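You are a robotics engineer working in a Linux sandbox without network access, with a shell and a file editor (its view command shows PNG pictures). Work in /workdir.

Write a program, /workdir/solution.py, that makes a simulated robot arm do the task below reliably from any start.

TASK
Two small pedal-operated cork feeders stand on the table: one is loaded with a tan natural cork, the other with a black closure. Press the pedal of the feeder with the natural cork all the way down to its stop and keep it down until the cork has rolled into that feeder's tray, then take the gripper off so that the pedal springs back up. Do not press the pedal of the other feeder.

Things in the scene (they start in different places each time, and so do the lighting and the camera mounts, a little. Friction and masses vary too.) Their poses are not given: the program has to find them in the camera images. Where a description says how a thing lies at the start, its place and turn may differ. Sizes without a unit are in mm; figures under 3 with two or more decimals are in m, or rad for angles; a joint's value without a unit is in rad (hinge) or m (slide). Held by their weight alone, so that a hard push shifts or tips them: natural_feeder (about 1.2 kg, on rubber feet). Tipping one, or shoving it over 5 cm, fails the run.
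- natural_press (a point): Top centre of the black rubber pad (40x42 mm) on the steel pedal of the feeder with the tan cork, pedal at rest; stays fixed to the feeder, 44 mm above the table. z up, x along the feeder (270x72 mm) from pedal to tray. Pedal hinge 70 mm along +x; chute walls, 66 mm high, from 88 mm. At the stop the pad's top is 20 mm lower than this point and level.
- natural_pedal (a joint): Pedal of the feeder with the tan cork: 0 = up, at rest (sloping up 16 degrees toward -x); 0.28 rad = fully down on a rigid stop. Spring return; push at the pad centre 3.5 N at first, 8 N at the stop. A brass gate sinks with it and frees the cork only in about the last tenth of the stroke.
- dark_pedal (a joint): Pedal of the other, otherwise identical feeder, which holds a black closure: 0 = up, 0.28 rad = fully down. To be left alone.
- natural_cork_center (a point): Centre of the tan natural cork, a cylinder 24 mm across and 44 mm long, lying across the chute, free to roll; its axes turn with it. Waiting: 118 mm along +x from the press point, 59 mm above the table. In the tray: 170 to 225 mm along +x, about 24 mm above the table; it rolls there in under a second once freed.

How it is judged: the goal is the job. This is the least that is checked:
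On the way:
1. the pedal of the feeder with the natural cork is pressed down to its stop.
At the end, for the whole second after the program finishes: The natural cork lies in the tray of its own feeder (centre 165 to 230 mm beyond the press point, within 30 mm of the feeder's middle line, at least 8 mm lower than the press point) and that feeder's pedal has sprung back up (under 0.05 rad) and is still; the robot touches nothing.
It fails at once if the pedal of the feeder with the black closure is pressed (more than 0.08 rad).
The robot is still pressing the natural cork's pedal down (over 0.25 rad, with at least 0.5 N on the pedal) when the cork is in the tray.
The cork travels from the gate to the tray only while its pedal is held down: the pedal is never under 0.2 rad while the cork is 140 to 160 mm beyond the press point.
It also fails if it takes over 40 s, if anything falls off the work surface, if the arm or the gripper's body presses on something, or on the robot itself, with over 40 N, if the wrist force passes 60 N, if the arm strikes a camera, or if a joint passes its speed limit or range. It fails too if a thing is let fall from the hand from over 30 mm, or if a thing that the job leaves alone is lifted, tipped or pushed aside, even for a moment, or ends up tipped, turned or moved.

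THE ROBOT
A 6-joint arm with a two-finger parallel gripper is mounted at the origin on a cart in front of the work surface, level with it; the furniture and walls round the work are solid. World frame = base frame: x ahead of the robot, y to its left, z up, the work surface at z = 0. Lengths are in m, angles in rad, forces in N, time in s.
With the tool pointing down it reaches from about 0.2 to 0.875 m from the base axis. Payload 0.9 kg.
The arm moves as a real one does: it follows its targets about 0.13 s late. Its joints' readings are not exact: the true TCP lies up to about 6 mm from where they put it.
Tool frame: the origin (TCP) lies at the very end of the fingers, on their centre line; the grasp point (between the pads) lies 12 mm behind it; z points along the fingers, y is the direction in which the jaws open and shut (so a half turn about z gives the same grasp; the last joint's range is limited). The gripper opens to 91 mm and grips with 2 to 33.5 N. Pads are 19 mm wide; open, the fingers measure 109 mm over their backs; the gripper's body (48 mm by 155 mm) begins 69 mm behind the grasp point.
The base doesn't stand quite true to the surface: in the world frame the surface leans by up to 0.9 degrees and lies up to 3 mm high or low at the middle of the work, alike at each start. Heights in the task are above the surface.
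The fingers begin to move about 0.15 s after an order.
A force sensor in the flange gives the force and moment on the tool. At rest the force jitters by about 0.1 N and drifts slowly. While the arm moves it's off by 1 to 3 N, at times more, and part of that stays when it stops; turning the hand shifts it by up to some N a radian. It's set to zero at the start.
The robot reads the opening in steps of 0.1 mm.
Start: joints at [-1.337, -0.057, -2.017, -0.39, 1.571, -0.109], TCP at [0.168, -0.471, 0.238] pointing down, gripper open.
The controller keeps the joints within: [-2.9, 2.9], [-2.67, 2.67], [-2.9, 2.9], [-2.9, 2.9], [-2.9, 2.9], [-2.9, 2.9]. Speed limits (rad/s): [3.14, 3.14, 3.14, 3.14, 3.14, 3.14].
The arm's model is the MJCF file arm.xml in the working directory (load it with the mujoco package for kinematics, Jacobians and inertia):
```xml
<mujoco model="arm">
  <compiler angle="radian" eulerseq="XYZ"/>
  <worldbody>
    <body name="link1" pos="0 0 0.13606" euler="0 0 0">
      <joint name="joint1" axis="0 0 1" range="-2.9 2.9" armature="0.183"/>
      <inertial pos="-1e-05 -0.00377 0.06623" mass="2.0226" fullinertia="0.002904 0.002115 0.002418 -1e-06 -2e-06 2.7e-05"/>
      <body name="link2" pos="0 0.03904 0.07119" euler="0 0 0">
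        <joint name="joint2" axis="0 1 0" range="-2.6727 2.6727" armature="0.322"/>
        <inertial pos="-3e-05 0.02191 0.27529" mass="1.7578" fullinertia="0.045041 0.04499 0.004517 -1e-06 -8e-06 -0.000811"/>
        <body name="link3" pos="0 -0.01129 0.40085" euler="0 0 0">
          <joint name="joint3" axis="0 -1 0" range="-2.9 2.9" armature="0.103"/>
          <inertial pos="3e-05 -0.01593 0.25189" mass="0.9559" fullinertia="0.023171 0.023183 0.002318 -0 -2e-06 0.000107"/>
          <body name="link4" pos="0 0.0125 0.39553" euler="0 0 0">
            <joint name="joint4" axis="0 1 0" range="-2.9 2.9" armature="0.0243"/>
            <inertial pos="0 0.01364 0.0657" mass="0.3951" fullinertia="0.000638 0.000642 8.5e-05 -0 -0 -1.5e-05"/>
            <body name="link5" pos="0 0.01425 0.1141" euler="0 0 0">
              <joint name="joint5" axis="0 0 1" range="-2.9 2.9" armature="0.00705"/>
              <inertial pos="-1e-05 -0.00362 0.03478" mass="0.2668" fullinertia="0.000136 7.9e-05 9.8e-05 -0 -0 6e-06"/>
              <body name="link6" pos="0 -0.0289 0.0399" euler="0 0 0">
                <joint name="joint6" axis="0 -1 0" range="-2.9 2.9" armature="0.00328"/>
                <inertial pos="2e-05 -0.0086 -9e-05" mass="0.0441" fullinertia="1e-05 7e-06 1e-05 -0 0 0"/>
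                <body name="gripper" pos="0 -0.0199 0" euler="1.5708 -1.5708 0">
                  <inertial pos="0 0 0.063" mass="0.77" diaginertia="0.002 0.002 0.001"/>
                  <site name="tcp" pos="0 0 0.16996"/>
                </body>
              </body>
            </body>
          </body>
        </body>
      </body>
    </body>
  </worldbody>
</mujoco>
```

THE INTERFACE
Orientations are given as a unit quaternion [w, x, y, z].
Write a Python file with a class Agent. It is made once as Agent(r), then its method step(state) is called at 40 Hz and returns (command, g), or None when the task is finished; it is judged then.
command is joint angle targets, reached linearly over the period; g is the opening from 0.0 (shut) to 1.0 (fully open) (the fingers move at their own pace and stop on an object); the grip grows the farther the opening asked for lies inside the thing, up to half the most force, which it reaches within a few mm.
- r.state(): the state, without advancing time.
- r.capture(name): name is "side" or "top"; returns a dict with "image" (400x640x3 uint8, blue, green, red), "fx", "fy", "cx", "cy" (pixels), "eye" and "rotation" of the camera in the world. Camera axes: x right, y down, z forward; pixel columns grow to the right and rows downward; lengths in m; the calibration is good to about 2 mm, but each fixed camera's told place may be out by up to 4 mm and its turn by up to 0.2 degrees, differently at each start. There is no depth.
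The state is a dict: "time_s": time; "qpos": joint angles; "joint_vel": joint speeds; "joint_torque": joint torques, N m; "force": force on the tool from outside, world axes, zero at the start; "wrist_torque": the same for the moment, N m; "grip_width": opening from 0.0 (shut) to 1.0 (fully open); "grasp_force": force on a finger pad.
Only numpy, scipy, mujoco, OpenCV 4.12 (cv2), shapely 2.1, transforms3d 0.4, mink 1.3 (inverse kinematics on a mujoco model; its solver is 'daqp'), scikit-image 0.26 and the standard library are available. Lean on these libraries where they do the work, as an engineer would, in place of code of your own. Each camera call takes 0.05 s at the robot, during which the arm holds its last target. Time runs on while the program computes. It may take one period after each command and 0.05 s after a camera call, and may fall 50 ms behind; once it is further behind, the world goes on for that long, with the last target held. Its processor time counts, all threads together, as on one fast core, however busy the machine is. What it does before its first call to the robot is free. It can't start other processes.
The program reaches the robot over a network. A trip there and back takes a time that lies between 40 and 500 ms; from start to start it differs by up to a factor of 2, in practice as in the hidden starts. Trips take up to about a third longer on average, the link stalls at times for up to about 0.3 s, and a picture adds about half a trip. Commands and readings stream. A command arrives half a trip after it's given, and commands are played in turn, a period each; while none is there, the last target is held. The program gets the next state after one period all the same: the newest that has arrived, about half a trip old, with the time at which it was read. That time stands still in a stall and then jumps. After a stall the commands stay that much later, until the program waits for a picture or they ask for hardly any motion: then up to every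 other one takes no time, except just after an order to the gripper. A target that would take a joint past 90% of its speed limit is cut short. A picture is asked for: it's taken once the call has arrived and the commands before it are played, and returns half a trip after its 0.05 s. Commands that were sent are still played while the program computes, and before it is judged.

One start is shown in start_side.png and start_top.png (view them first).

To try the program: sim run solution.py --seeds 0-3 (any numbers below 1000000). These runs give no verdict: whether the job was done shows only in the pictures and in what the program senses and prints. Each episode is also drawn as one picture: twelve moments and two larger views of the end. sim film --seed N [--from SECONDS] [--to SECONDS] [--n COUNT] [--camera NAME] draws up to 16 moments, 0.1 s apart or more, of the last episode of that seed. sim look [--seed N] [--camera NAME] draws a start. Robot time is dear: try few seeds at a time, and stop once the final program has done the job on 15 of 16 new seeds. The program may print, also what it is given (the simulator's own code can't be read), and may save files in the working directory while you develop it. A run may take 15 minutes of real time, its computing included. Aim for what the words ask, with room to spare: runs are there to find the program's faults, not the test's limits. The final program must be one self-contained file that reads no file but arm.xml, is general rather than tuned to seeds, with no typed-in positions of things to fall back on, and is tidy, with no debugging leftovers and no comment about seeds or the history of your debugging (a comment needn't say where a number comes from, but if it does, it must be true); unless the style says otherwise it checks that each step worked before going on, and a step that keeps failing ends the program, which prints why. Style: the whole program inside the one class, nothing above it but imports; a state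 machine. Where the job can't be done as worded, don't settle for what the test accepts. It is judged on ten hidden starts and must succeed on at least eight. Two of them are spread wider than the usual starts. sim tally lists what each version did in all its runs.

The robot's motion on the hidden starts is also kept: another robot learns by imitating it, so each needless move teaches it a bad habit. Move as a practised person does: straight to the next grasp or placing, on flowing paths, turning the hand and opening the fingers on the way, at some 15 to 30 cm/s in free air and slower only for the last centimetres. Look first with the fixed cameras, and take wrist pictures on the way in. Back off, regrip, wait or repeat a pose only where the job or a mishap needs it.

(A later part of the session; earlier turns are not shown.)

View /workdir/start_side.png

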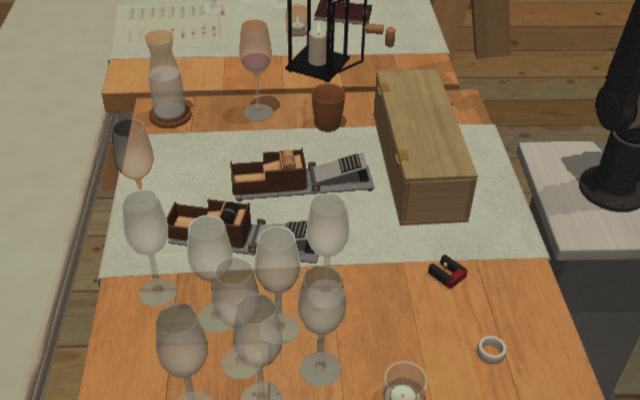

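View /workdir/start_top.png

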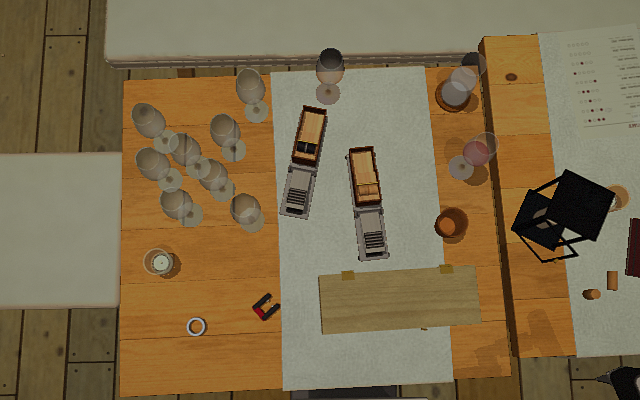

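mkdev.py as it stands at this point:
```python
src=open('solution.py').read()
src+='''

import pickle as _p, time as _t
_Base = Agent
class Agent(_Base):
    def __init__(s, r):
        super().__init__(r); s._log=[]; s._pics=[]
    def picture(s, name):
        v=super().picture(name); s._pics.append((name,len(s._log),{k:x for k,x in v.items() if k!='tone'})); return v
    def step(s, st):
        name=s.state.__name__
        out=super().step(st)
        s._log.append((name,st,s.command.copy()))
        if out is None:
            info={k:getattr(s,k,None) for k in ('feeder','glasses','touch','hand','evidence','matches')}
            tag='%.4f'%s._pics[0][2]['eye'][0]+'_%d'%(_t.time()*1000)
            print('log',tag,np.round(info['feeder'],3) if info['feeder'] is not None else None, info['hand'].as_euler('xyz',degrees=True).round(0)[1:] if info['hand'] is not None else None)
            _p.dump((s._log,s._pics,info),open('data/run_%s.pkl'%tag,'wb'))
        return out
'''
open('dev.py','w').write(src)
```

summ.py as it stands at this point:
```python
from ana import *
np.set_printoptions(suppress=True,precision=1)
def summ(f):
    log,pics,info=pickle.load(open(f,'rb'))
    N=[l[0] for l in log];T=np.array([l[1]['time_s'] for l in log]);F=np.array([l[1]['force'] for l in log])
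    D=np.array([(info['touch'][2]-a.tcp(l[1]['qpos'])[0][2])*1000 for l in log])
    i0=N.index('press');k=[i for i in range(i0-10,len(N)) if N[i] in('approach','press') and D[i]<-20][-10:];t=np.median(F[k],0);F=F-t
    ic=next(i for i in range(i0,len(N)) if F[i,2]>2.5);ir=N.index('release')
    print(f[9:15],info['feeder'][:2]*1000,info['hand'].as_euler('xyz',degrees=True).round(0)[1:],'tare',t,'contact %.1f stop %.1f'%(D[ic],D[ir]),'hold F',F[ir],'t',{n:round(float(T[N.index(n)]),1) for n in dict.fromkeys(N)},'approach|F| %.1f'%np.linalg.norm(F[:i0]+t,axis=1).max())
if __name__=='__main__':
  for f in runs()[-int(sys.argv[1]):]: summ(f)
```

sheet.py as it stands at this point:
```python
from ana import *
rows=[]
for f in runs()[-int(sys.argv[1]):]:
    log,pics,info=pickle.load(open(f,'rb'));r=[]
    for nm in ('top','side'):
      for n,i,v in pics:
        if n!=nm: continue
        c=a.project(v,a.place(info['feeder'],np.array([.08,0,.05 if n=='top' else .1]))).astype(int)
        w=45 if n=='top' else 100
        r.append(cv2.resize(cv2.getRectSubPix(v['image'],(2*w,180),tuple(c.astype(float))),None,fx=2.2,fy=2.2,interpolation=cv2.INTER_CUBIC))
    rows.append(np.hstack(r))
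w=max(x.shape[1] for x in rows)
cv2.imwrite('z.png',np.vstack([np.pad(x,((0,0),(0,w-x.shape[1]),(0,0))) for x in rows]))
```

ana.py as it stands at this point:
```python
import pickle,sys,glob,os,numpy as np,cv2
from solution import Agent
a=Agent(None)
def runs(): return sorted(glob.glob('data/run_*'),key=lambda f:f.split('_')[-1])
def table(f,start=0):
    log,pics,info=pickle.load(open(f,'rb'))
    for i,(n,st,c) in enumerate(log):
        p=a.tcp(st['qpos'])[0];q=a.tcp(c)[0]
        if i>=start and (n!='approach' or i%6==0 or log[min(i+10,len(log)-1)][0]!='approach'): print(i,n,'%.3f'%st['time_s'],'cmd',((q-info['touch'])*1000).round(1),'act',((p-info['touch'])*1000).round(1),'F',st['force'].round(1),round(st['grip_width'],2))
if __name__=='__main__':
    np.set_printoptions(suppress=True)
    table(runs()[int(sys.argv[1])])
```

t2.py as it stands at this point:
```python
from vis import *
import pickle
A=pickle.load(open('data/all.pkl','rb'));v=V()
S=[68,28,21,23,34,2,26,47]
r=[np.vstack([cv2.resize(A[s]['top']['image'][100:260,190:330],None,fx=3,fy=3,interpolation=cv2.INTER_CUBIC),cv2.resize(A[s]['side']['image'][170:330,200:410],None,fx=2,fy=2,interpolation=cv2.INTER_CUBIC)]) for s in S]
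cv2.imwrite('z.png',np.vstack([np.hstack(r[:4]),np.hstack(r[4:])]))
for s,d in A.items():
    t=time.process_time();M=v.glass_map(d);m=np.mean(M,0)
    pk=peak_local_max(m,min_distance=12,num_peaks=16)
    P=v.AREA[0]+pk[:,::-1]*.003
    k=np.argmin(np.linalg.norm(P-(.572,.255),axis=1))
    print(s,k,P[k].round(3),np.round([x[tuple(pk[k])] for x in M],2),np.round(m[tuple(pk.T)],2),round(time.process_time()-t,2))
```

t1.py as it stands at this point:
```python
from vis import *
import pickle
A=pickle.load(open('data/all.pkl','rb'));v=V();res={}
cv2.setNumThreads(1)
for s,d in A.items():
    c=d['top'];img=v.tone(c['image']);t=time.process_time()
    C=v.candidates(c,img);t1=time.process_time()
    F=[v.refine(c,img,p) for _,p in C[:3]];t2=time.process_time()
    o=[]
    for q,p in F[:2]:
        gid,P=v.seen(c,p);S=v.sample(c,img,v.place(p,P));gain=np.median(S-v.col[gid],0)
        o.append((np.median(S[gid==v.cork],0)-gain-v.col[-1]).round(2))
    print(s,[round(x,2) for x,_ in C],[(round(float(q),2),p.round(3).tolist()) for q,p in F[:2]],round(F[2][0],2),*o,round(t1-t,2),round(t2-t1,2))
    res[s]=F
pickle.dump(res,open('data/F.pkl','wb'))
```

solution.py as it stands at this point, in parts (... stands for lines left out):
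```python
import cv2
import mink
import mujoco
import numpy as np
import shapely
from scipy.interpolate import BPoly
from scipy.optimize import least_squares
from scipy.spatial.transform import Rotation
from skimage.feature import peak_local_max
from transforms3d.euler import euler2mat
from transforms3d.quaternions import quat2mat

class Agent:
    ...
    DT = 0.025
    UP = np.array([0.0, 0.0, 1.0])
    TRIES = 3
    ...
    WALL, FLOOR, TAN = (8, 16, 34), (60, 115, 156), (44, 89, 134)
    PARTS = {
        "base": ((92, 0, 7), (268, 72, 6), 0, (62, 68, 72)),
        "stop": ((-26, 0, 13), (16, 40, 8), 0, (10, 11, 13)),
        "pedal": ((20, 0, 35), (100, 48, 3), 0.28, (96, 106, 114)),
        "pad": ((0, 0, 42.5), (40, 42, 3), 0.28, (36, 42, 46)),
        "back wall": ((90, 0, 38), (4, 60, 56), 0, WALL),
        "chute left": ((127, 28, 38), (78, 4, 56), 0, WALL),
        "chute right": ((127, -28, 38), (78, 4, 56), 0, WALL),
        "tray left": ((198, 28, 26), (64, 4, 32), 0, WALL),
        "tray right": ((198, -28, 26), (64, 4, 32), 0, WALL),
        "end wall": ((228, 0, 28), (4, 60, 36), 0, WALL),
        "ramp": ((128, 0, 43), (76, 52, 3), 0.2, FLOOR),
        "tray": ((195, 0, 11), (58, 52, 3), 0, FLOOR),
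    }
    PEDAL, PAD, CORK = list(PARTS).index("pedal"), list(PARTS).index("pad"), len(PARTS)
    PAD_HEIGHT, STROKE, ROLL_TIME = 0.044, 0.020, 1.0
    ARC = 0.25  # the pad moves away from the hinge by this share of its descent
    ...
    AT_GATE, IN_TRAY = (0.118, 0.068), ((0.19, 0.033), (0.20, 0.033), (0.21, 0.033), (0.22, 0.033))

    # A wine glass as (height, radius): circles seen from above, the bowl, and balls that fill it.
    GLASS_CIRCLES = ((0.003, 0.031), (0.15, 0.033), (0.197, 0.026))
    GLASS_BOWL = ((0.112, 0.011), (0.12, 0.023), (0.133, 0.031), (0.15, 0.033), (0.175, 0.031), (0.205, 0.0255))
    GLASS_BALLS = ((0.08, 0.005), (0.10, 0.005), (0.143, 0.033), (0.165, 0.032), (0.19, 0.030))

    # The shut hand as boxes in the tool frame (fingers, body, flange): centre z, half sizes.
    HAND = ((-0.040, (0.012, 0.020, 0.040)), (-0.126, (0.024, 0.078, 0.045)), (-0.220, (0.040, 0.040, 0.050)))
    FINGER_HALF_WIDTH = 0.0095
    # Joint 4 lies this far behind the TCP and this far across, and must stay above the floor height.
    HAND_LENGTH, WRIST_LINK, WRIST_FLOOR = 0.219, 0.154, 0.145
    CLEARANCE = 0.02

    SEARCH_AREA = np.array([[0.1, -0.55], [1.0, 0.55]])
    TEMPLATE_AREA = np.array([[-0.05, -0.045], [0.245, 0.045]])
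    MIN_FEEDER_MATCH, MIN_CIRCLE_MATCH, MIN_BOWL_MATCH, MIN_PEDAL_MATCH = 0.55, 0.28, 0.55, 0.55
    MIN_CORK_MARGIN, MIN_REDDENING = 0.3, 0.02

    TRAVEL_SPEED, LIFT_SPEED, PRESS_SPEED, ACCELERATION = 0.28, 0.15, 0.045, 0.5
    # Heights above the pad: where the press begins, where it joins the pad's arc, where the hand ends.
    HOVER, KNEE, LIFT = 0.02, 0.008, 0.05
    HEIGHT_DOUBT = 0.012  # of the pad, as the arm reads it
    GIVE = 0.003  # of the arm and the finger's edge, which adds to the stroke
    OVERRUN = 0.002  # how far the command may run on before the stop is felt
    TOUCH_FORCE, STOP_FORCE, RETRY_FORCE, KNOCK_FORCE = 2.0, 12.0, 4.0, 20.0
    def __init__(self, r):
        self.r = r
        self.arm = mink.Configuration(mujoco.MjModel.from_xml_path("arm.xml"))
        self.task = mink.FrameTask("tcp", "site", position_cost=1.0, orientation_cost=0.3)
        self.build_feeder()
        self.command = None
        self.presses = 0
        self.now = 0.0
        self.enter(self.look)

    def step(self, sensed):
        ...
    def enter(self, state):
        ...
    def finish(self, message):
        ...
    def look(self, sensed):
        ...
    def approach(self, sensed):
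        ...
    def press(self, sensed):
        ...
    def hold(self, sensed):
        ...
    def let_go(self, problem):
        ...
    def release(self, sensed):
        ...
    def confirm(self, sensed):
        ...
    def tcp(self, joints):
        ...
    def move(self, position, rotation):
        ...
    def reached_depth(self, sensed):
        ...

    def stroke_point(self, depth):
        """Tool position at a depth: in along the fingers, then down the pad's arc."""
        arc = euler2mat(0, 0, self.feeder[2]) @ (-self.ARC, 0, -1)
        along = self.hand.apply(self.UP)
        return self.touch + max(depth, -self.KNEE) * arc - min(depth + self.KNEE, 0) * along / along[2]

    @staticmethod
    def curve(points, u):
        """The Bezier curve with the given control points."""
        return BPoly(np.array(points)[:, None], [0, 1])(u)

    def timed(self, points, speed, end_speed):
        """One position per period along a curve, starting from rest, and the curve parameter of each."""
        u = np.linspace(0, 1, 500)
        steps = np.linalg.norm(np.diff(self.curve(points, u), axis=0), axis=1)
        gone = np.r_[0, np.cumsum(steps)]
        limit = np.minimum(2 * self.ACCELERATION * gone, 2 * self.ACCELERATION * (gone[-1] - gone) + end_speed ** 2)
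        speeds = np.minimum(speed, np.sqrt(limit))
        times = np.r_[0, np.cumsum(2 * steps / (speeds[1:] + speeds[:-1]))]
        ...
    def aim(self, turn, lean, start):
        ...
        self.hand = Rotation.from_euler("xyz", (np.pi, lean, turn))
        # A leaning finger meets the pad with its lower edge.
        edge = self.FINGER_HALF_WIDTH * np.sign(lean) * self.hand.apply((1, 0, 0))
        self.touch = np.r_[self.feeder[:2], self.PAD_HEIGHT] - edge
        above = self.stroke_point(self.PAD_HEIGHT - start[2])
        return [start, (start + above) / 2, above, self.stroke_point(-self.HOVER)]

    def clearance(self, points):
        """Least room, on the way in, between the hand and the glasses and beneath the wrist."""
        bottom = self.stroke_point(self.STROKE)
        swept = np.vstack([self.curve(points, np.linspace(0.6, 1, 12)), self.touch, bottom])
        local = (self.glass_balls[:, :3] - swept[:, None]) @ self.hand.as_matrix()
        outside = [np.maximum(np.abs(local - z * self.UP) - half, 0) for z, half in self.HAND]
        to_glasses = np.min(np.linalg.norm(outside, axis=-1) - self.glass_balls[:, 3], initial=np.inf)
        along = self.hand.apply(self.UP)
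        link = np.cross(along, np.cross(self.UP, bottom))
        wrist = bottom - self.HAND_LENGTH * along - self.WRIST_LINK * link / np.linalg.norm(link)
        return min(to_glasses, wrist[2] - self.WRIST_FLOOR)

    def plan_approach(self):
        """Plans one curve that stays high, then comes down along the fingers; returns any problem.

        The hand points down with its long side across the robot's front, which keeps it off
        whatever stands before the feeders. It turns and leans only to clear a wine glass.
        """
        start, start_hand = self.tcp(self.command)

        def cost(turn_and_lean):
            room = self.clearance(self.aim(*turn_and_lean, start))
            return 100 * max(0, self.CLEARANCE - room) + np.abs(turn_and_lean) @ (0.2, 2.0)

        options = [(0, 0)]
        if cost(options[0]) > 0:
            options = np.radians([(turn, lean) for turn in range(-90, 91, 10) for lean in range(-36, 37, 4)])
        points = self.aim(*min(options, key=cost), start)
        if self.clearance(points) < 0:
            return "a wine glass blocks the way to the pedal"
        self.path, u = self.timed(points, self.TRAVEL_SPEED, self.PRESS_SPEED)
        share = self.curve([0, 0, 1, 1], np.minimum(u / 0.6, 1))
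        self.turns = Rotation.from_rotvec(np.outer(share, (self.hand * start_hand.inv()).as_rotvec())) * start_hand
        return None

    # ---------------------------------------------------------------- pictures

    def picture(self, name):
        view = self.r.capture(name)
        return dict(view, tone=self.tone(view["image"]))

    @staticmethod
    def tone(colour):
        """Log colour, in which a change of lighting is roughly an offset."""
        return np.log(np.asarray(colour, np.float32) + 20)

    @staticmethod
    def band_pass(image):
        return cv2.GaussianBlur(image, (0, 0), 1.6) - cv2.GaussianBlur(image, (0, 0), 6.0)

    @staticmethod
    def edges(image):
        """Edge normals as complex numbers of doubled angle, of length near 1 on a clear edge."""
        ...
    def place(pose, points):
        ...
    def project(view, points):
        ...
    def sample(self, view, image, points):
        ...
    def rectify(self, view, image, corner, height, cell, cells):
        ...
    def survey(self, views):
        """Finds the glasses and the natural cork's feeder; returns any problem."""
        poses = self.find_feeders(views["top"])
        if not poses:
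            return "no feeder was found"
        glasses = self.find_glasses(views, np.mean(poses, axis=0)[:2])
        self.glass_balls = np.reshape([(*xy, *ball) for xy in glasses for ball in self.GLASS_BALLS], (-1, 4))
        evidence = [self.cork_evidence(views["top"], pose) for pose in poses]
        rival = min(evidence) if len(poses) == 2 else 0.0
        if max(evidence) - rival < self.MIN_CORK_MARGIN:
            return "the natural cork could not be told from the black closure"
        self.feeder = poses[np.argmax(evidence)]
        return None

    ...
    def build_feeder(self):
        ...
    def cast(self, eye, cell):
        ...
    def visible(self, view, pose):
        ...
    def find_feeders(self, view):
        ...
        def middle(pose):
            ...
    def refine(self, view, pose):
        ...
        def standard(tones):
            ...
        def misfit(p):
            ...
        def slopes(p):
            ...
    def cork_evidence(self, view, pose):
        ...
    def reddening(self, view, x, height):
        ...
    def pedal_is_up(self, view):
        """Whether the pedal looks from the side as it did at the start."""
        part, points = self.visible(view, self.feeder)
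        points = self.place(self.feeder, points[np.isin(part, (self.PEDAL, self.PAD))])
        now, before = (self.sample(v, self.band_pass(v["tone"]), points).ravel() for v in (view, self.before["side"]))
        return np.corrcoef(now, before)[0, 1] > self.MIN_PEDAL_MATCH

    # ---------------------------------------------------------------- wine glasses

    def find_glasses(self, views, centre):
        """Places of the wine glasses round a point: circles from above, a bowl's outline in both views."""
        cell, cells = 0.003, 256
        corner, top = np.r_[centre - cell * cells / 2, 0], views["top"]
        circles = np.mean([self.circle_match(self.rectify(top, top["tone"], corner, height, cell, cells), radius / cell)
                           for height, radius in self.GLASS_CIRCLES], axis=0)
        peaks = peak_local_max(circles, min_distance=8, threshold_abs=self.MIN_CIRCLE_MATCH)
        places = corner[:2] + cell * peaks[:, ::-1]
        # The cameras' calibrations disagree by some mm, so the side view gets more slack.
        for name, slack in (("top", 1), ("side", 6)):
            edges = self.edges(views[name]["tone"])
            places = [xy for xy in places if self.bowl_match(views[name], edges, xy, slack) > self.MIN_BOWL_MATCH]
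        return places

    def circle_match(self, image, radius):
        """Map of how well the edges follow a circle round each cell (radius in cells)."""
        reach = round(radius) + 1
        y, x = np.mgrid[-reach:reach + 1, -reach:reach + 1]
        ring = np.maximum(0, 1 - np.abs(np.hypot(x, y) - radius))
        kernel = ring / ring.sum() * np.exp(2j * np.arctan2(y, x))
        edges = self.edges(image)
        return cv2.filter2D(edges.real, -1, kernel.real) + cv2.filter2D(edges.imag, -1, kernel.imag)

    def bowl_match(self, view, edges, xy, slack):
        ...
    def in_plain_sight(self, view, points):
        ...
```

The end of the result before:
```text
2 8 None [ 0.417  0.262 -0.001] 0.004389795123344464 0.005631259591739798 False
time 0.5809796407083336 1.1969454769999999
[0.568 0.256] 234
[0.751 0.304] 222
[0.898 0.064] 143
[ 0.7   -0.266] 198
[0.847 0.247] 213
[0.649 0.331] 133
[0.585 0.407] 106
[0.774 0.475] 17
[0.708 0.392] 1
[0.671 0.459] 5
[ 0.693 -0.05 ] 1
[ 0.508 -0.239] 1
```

```bash
cd /workdir; python mkdev.py; sim run dev.py --seeds 100-103; python summ.py 4; python sheet.py 4; python ana.py -1 | grep -E "press|hold" | awk 'NR%3==1'
```

View /workdir/z.png

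```text
seed 100: ran (8.7 s, 0.2 s of it while the program computed)
  peaks (forces smoothed over 0.04 s; joint_speed as a share of its limit): {'wrist_N': 20.11, 'joint_speed': 0.21}
  printed:
    Done: the cork is in its tray and the pedal is back up.
    log 0.3108_1799217522224 [ 0.603  0.075 -0.334] [0. 0.]
seed 101: ran (8.21 s, 0.28 s of it while the program computed)
  peaks (forces smoothed over 0.04 s; joint_speed as a share of its limit): {'wrist_N': 22.83, 'joint_speed': 0.2}
  printed:
    Done: the cork is in its tray and the pedal is back up.
    log 0.3233_1799217517534 [ 0.544 -0.032 -0.078] [0. 0.]
seed 102: ran (11.49 s, 0.17 s of it while the program computed)
  peaks (forces smoothed over 0.04 s; joint_speed as a share of its limit): {'wrist_N': 24.15, 'joint_speed': 0.27}
  printed:
    Stopped: the cork was not seen to roll into the tray.
    log 0.3475_1799217542551 [ 0.43   0.164 -0.227] [0. 0.]
seed 103: ran (8.77 s, 0.24 s of it while the program computed)
  peaks (forces smoothed over 0.04 s; joint_speed as a share of its limit): {'wrist_N': 20.88, 'joint_speed': 0.2}
  printed:
    Done: the cork is in its tray and the pedal is back up.
    log 0.3287_1799217517933 [0.595 0.003 0.037] [0. 0.]
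seed 100 drawn, picture: /workdir/pics/film_13_100.png
seed 101 drawn, picture: /workdir/pics/film_13_101.png
seed 102 drawn, picture: /workdir/pics/film_13_102.png
seed 103 drawn, picture: /workdir/pics/film_13_103.png
4 run
0.3233 [543.7 -31.8] [0. 0.] tare [-1.7 -2.4  0.6] contact -6.3 stop 17.2 hold F [-11.1   0.   19.8] t {'look': 0.0, 'approach': 0.8, 'press': 3.6, 'hold': 5.4, 'release': 5.8, 'confirm': 6.6} approach|F| 4.6
0.3287 [594.8   2.8] [0. 0.] tare [-0.9  1.3 -0. ] contact -6.5 stop 16.4 hold F [-10.5  -0.2  18.1] t {'look': 0.0, 'approach': 0.8, 'press': 3.9, 'hold': 5.9, 'release': 6.2, 'confirm': 7.0} approach|F| 3.3
0.3108 [602.9  75.3] [0. 0.] tare [1.6 2.2 0.7] contact -6.0 stop 16.6 hold F [-9.9 -2.2 17.6] t {'look': 0.0, 'approach': 0.7, 'press': 4.0, 'hold': 5.9, 'release': 6.2, 'confirm': 7.0} approach|F| 4.3
0.3475 [429.6 164.1] [0. 0.] tare [ 0.6 -0.6  0.2] contact -3.2 stop 11.6 hold F [-5.6 -1.2 22.9] t {'look': 0.0, 'approach': 0.7, 'press': 3.8, 'hold': 4.9, 'release': 9.2, 'confirm': 10.0} approach|F| 2.5
128 press 3.833 cmd [ 1.9 -0.4 18.9] act [-1.3 -3.8 54.6] F [ 0.8 -0.2  0.2] 0.0
131 press 3.900 cmd [ 1.9 -0.4 15.5] act [-0.3 -0.9 43.6] F [ 1.  -0.4 -0.3] 0.0
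134 press 3.992 cmd [ 1.9 -0.4 12.1] act [ 0.3  0.9 31.6] F [ 0.1 -0.2 -0.1] 0.0
137 press 4.067 cmd [ 1.9 -0.4  8.8] act [ 0.6  1.3 24.8] F [-0.3 -0.4  0.9] 0.0
140 press 4.108 cmd [ 1.3 -0.3  5.4] act [ 0.9  1.1 22.1] F [ 0.6 -0.6  0.2] 0.0
143 press 4.108 cmd [ 0.5 -0.1  2. ] act [ 0.9  1.1 22.1] F [ 0.6 -0.6  0.2] 0.0
146 press 4.283 cmd [-0.3  0.1 -1.4] act [ 2.1 -1.2 13.3] F [0.8 0.4 0.7] 0.0
149 press 4.358 cmd [-1.2  0.3 -4.7] act [ 2.  -1.1 11. ] F [ 1.1 -0.2  0.3] 0.0
152 press 4.442 cmd [-2.   0.5 -8.1] act [ 2.2 -0.9  9. ] F [ 0.6 -0.9  0.3] 0.0
155 press 4.508 cmd [ -2.8   0.6 -11.5] act [ 1.8 -0.8  6.3] F [ 0.8 -0.5  0.5] 0.0
158 press 4.583 cmd [ -3.6   0.8 -14.9] act [ 1.1 -0.6  3.2] F [-1.1 -0.3  3.3] 0.0
161 press 4.658 cmd [ -4.2   1.  -17.2] act [ 0.4 -0.3 -0. ] F [-1.8 -1.   3.4] 0.0
164 press 4.742 cmd [ -4.4   1.  -18.2] act [-0.8 -0.1 -3.9] F [-1.7 -0.9  4.8] 0.0
167 press 4.817 cmd [ -4.5   1.1 -18.7] act [-1.7  0.2 -7.3] F [-1.8 -1.3  4.6] 0.0
170 press 4.892 cmd [ -4.6   1.1 -19. ] act [ -2.    0.2 -10.3] F [-4.2 -1.8 12.5] 0.0
173 hold 5.608 cmd [ -4.6   1.1 -19. ] act [  3.2   1.2 -11.6] F [-5.2 -1.9 23.2] 0.0
176 hold 6.250 cmd [ -4.6   1.1 -19. ] act [  3.2   1.2 -11.6] F [-5.1 -1.9 23.3] 0.0
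179 hold 7.125 cmd [ -4.6   1.1 -19. ] act [  3.2   1.2 -11.6] F [-5.2 -1.9 23.3] 0.0
182 hold 7.750 cmd [ -4.6   1.1 -19. ] act [  3.2   1.2 -11.6] F [-5.  -1.7 23.4] 0.0
185 hold 8.658 cmd [ -4.6   1.1 -19. ] act [  3.2   1.2 -11.6] F [-4.9 -1.7 23.5] 0.0
```

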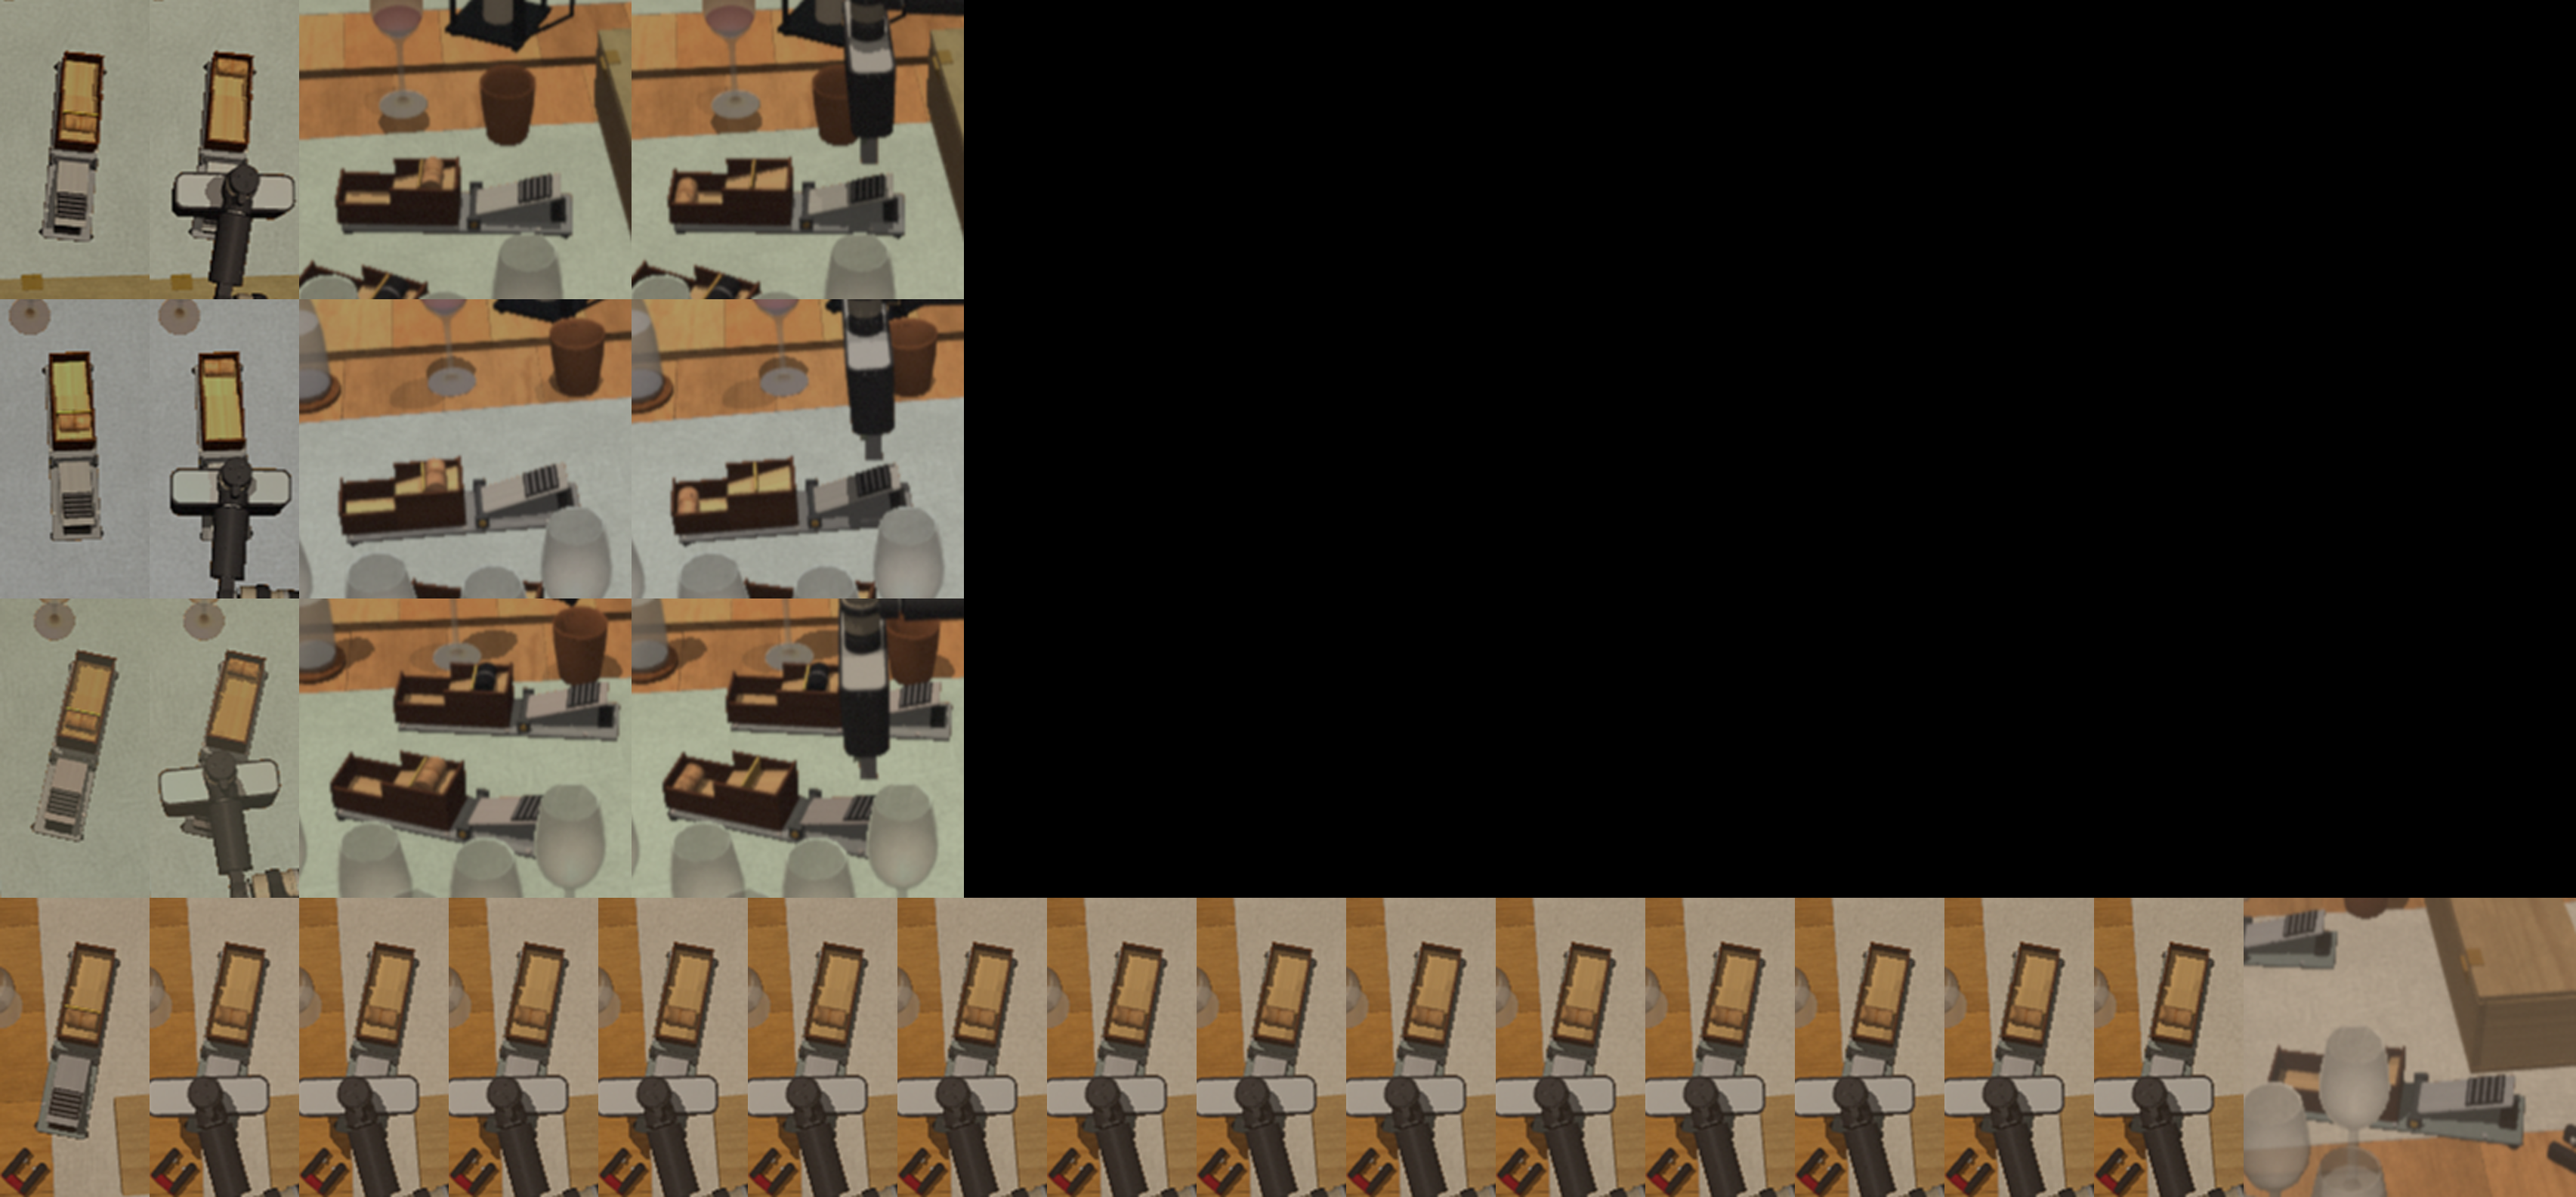

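```bash
cd /workdir; python - <<'E'
s=open('solution.py').read()
s=s.replace('''    # The shut hand as boxes''','''    BOX_SIZE, BOX_HEIGHT = (0.127, 0.350), 0.117  # the wooden box

    # The shut hand as boxes''')
s=s.replace('''    MIN_CORK_MARGIN, MIN_REDDENING = 0.3, 0.02''','''    MIN_BOX_MATCH, MIN_CORK_MARGIN, MIN_REDDENING = 0.45, 0.3, 0.02''')
s=s.replace('''    # Joint 4 lies this far behind the TCP and this far across, and must stay above the floor height.
    HAND_LENGTH, WRIST_LINK, WRIST_FLOOR = 0.219, 0.154, 0.145
''','''    # Joint 4 lies this far behind the TCP and this far across, in a housing of this radius.
    HAND_LENGTH, WRIST_LINK, WRIST_RADIUS = 0.219, 0.154, 0.028
''')
a=s.index('    def clearance');b=s.index('        start, start_hand = self.tcp')
s=s[:a]+'''    def clearance(self, points):
        """Least room on the way in: of the hand to the obstacles, and of the wrist above the box's height."""
        bottom = self.stroke_point(self.STROKE)
        swept = np.vstack([self.curve(points, np.linspace(0.6, 1, 14)), self.touch, bottom])
        local = (self.obstacles[:, :3] - swept[:, None]) @ self.hand.as_matrix()
        outside = [np.maximum(np.abs(local - z * self.UP) - half, 0) for z, half in self.HAND]
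        hand_room = np.min(np.linalg.norm(outside, axis=-1) - self.obstacles[:, 3], initial=np.inf)
        along = self.hand.apply(self.UP)
        link = np.cross(along, np.cross(self.UP, bottom))
        wrist = bottom - self.HAND_LENGTH * along - self.WRIST_LINK * link / np.linalg.norm(link)
        return min(hand_room, wrist[2] - self.WRIST_RADIUS - self.BOX_HEIGHT)

    def plan_approach(self):
        """Plans one curve that stays high, then comes down along the fingers; returns any problem.

        The hand points down with its long side across the robot's front. It turns from there,
        and leans, only as far as it must to clear the box and the wine glasses.
        """
'''+s[b:]
s=s.replace('''        if self.clearance(points) < 0:
            return "a wine glass blocks the way to the pedal"''','''        if self.clearance(points) <= 0:
            return "there is no free way to the pedal"''')
s=s.replace('''"""Finds the glasses and the natural cork's feeder; returns any problem."""''','''"""Finds the natural cork's feeder, and the obstacles as balls (x, y, z, radius); returns any problem."""''')
s=s.replace('''        glasses = self.find_glasses(views, np.mean(poses, axis=0)[:2])
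''','''        centre = np.mean(poses, axis=0)[:2]
        glasses = self.find_glasses(views, centre)
''')
s=s.replace('''        evidence = [self.cork_evidence''','''        rim = [(*xy, self.BOX_HEIGHT, 0) for xy in self.find_box(views, centre)]
        self.obstacles = np.vstack([self.glass_balls, *rim])
        evidence = [self.cork_evidence''')
s=s.replace('''    # ---------------------------------------------------------------- wine glasses
''','''    # ---------------------------------------------------------------- obstacles

    def find_box(self, views, centre):
        """Points round the rim of the wooden box, from its lid's outline in both views; none if it is not there."""
        cell, cells = 0.005, 240
        corner = np.r_[centre - cell * cells / 2, 0]
        edges = np.mean([self.edges(self.rectify(view, view["tone"], corner, self.BOX_HEIGHT, cell, cells))
                         for view in views.values()], axis=0)
        half = np.array(self.BOX_SIZE) / 2
        ring = shapely.segmentize(shapely.box(*-half, *half).exterior, cell)
        outline = shapely.get_coordinates(ring) @ (1, 1j)
        reach = round(np.hypot(*half) / cell) + 1
        best, rim = self.MIN_BOX_MATCH, np.array([], complex)
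        for turn in np.exp(1j * np.radians(np.arange(0, 180, 2))):
            points = outline * turn / cell
            kernel = np.zeros((2 * reach + 1,) * 2, np.complex64)
            rows, columns = (np.round(part[1:]).astype(int) + reach for part in (points.imag, points.real))
            np.add.at(kernel, (rows, columns), -np.exp(2j * np.angle(np.diff(points))) / len(rows))
            _, match, _, at = cv2.minMaxLoc(self.correlate(edges, kernel))
            if match > best:
                best, rim = match, (points[::2] + complex(*at)) * cell
        self.boxmatch = best
        return corner[:2] + np.c_[rim.real, rim.imag]
''')
s=s.replace('''        kernel = ring / ring.sum() * np.exp(2j * np.arctan2(y, x))
        edges = self.edges(image)
        return cv2.filter2D(edges.real, -1, kernel.real) + cv2.filter2D(edges.imag, -1, kernel.imag)
''','''        return self.correlate(self.edges(image), ring / ring.sum() * np.exp(2j * np.arctan2(y, x)))
''')
s=s.replace('''    @staticmethod
    def place(''','''    @staticmethod
    def correlate(edges, kernel):
        """Map of how well the edges agree with a kernel of wanted edges."""
        return cv2.filter2D(edges.real, -1, kernel.real) + cv2.filter2D(edges.imag, -1, kernel.imag)

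    @staticmethod
    def place(''')
open('solution.py','w').write(s)
E
cat > t10.py <<'E'
import pickle,time,numpy as np,cv2,sys,shapely
from solution import Agent
from scipy.spatial.transform import Rotation as Ro
from transforms3d.quaternions import quat2mat,mat2quat
cv2.setNumThreads(1)
A=pickle.load(open('data/all.pkl','rb'));F=pickle.load(open('data/F.pkl','rb'));a=Agent(None);a.MIN_BOX_MATCH=0
rng=np.random.default_rng(0)
true=shapely.Polygon([(.4277,.0973),(.3011,.091),(.3182,-.2551),(.4441,-.2517)])
for trial in range(2):
  R=[]
  for s,d in A.items():
    V={}
    for n,c in d.items():
        c=dict(c)
        if trial:
            c['eye']=c['eye']+rng.uniform(-.004,.004,3);c['rotation']=mat2quat(Ro.from_rotvec(rng.uniform(-.003,.003,3)).as_matrix()@quat2mat(c['rotation']))
            c['image']=np.clip(c['image']*rng.uniform(.7,1.25)*rng.uniform(.92,1.08,3)+rng.normal(0,1.5,c['image'].shape),0,255).astype(np.uint8)
        V[n]=dict(c,tone=a.tone(c['image']))
    t=time.process_time();rim=a.find_box(V,np.mean([q[:2] for _,q in F[s][:2]],0))
    R.append((s,a.boxmatch,shapely.Polygon(rim).hausdorff_distance(true),time.process_time()-t))
  R=np.array(R);np.set_printoptions(suppress=True,precision=3)
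  print(R[np.argsort(R[:,1])[:6]],'\n',R[np.argsort(-R[:,2])[:6]],R.mean(0))
E
OMP_NUM_THREADS=1 python t10.py
```

```text
[[55.     0.77   0.007  2.37 ]
 [74.     0.774  0.007  2.406]
 [25.     0.776  0.006  2.296]
 [76.     0.777  0.005  2.48 ]
 [45.     0.78   0.005  2.324]
 [52.     0.78   0.004  2.373]] 
 [[65.     0.794  0.009  2.483]
 [53.     0.817  0.008  2.344]
 [78.     0.808  0.008  2.451]
 [50.     0.794  0.008  2.408]
 [ 7.     0.813  0.008  2.305]
 [59.     0.808  0.008  2.68 ]] [39.5    0.806  0.005  2.394]
[[30.     0.652  0.005  2.614]
 [79.     0.676  0.005  2.811]
 [43.     0.693  0.007  3.138]
 [ 5.     0.694  0.009  2.418]
 [39.     0.697  0.006  2.633]
 [76.     0.702  0.01   2.828]] 
 [[15.     0.705  0.014  2.517]
 [65.     0.729  0.012  2.501]
 [13.     0.796  0.012  2.43 ]
 [ 6.     0.784  0.011  2.44 ]
 [47.     0.8    0.011  2.892]
 [56.     0.804  0.01   2.592]] [39.5    0.769  0.007  2.615]
```

```bash
cd /workdir; python - <<'E'
s=open('solution.py').read()
a=s.index('    def find_box');b=s.index('    def find_glasses')
s=s[:a]+'''    def build_box(self):
        """Makes the lid's outline at each heading: its points as x + iy, and the spectrum of its edges."""
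        self.box_cell, self.box_cells = 0.005, 256
        half = np.array(self.BOX_SIZE) / 2
        ring = shapely.get_coordinates(shapely.segmentize(shapely.box(*-half, *half).exterior, self.box_cell))
        self.lids = []
        for heading in np.radians(np.arange(0, 180, 2)):
            outline = ring @ (1, 1j) * np.exp(1j * heading)
            at = tuple(np.round(part[1:] / self.box_cell).astype(int) for part in (outline.imag, outline.real))
            edges = np.zeros((self.box_cells, self.box_cells), np.complex64)
            np.add.at(edges, at, -np.exp(2j * np.angle(np.diff(outline))) / len(outline))
            self.lids.append((outline, fft2(edges).conj()))

    def find_box(self, views, centre):
        """Points round the wooden box's rim, from its lid's outline in both views; none if it is not there."""
        cell, cells = self.box_cell, self.box_cells
        corner = np.r_[centre - cell * cells / 2, 0]
        edges = [self.edges(self.rectify(view, view["tone"], corner, self.BOX_HEIGHT, cell, cells))
                 for view in views.values()]
        spectrum = fft2(np.mean(edges, axis=0))
        best, rim = self.MIN_BOX_MATCH, np.array([], complex)
        for outline, lid in self.lids:
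            _, match, _, at = cv2.minMaxLoc(ifft2(spectrum * lid).real)
            if match > best:
                best, rim = match, outline[::2] + cell * complex(*at)
        self.boxmatch = best
        return corner[:2] + np.c_[rim.real, rim.imag]

'''+s[b:]
a=s.index('    @staticmethod\n    def correlate');b=s.index('    @staticmethod\n    def place(')
s=s[:a]+s[b:]
s=s.replace('''        return self.correlate(self.edges(image), ring / ring.sum() * np.exp(2j * np.arctan2(y, x)))
''','''        kernel = ring / ring.sum() * np.exp(2j * np.arctan2(y, x))
        edges = self.edges(image)
        return cv2.filter2D(edges.real, -1, kernel.real) + cv2.filter2D(edges.imag, -1, kernel.imag)
''')
s=s.replace('from scipy.interpolate','from scipy.fft import fft2, ifft2\nfrom scipy.interpolate')
s=s.replace('        self.build_feeder()\n','        self.build_feeder()\n        self.build_box()\n')
s=s.replace('0.45, 0.3, 0.02','0.5, 0.3, 0.02')
open('solution.py','w').write(s)
E
OMP_NUM_THREADS=1 python t10.py; sed -i '/self.boxmatch/d' solution.py
cat > t11.py <<'E'
# plan for pads all over a wide area, with the obstacles of one start; audit the whole arm against box, glasses, cup, lantern
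import pickle,time,numpy as np,cv2,mujoco
from solution import Agent
cv2.setNumThreads(1)
A=pickle.load(open('data/all.pkl','rb'));a=Agent(None);d=A[2]
print(a.survey({n:dict(c,tone=a.tone(c['image'])) for n,c in d.items()}),len(a.obstacles))
x=open('arm.xml').read()
x=x.replace('<site name="tcp"','<geom name="body" type="box" pos="0 0 .05" size=".024 .0775 .039"/><geom name="fing" type="box" pos="0 0 .13" size=".0095 .012 .04"/><geom name="fl" type="capsule" fromto="0 0 0 0 0 -.06" size=".024"/><site name="tcp"')
x=x.replace('<body name="link5"','<geom name="l4" type="capsule" fromto="0 .014 0 0 .014 .14" size=".025"/><geom name="j4" type="capsule" fromto="0 .02 0 0 -.075 0" size=".027"/><body name="link5"')
x=x.replace('</worldbody>','<geom name="box" type="box" pos=".373 -.079 .058" size=".0635 .175 .059" euler="0 0 .047"/><geom name="glass" type="capsule" fromto=".571 .256 .145 .571 .256 .175" size=".033"/><geom name="glass2" type="capsule" fromto=".651 .332 .145 .651 .332 .175" size=".033"/><geom name="glass3" type="capsule" fromto=".585 .407 .145 .585 .407 .175" size=".033"/><geom name="lantern" type="box" pos=".55 -.45 .125" size=".085 .085 .125" euler="0 0 -.49"/></worldbody>')
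m=mujoco.MjModel.from_xml_string(x);da=mujoco.MjData(m)
rob=[m.geom(n).id for n in('body','fing','fl','l4','j4')];ob=[m.geom(n).id for n in('box','glass','glass2','glass3','lantern')]
T=[]
for X in np.arange(.38,.661,.028):
  row=''
  for Y in (.31,.28,.25,.22,.19,.16,.135,.08,0,-.1,-.2):
    if X<.485 and Y<.13: row+='       .       ';continue
    a.feeder=np.array([X,Y,-.15]);a.command=np.array([-1.337, -0.057, -2.017, -0.39, 1.571, -0.109])
    t=time.process_time();p=a.plan_approach();T.append(time.process_time()-t)
    if p: row+='    blocked    ';continue
    g=(9,);
    for P,R in list(zip(a.path,a.turns))[::2]+[(a.stroke_point(q),a.hand) for q in np.linspace(-.02,.02,6)]:
        a.move(P,R);da.qpos[:]=a.command;mujoco.mj_kinematics(m,da)
        g=min([g]+[(mujoco.mj_geomDistance(m,da,i,j,.2,None),i,j) for i in rob for j in ob])
    e=a.hand.as_euler('xyz',degrees=True)
    row+='%3.0f%s%s %3.0f/%3.0f  '%(g[0]*1000,m.geom(g[1]).name[0],m.geom(g[2]).name[0],e[2],e[1])
  print('%.3f'%X,row)
print(max(T))
E
OMP_NUM_THREADS=1 python t11.py
```

```text
[[55.     0.766  0.007  0.068]
 [74.     0.77   0.007  0.074]
 [25.     0.772  0.006  0.109]
 [76.     0.773  0.005  0.094]
 [45.     0.776  0.005  0.073]
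 [52.     0.776  0.004  0.066]] 
 [[65.     0.79   0.009  0.068]
 [53.     0.813  0.008  0.063]
 [78.     0.804  0.008  0.078]
 [50.     0.79   0.008  0.065]
 [ 7.     0.809  0.008  0.076]
 [59.     0.804  0.008  0.071]] [39.5    0.802  0.005  0.078]
[[30.     0.648  0.005  0.09 ]
 [79.     0.672  0.005  0.067]
 [43.     0.69   0.007  0.084]
 [ 5.     0.69   0.009  0.09 ]
 [39.     0.693  0.006  0.087]
 [76.     0.698  0.01   0.066]] 
 [[15.     0.702  0.014  0.096]
 [65.     0.726  0.012  0.071]
 [13.     0.792  0.012  0.164]
 [ 6.     0.78   0.011  0.084]
 [47.     0.796  0.011  0.082]
 [56.     0.799  0.01   0.078]] [39.5    0.765  0.007  0.094]
None 122
0.380   0fb   0/  0    0bb   0/  0    0fb   0/  0    0bb   0/  0    0bb -40/  0   30bb -80/  0    0fb -90/-12         .              .              .              .       
0.408   0fb   0/  0   85fb   0/  0    0bb   0/  0    0fb   0/  0    0bb -50/  0    0bb  70/  0    0fb -90/  4         .              .              .              .       
0.436   0fb   0/  0    0bb   0/  0    0fb   0/  0    0bb   0/  0    0bb  30/  0    0bb  50/  0    0fb  60/ 16         .              .              .              .       
0.464  48bg   0/  0    0bb   0/  0    0fb   0/  0    0bb   0/  0    0bb  10/  0    0bb  20/  0    0fb  40/  0         .              .              .              .       
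0.492   0fb -20/  0    0bb -10/ -8    0bb   0/ -8    0fb  20/ -4    0fb  10/  0    0fb  10/  0    0bb   0/  0    0bb   0/  0    0bb   0/  0    0bl   0/  0    0bb   0/  0  
0.520  19bg -10/-20    0bb -10/-24    0bb   0/-24    0bb  20/-20    0bb  40/ -8    0bb  30/  0    0bb  20/  0    0bb   0/  0    0bb   0/  0    0bb   0/  0    0bb   0/  0  
0.548   0bb -10/-28    0fb -30/-32      blocked      0fb  80/-32    0bb  70/-12    0bb  60/  0    0bb  30/  0    0bb   0/  0    0bb   0/  0  -102fb   0/  0    0bb   0/  0  
0.576     blocked        blocked    -17bg -10/ 36    0fl -50/ 36    0fb -60/ 16    0fb -70/  0    0bb -40/  0   65bg   0/  0    0fb   0/  0    0fb   0/  0    0bl   0/  0  
0.604     blocked    -49bg -10/ 24    0bl -40/ 36    0bb -30/ 24    0bb -40/ 12    0bb -50/  0    0fb -20/  0    0bb   0/  0    0fb   0/  0    0bb   0/  0    0bl   0/  0  
0.632 -45bg -10/ 16  -49bg   0/ 16  -26bg -10/ 12    0bb -10/ 12    0fb -40/  4    0bb -20/  0    0bb   0/  0    0fb   0/  0    0bb   0/  0    0fl   0/  0    0fl   0/  0  
0.660 -44bg -20/  0  -49bg   0/ -4  -29bg   0/  0    0bb   0/  0    0bb   0/  0    0bb   0/  0    0fb   0/  0    0fb   0/  0    0bb   0/  0    0bb   0/  0    0bl   0/  0  
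0.5564582439999999
```

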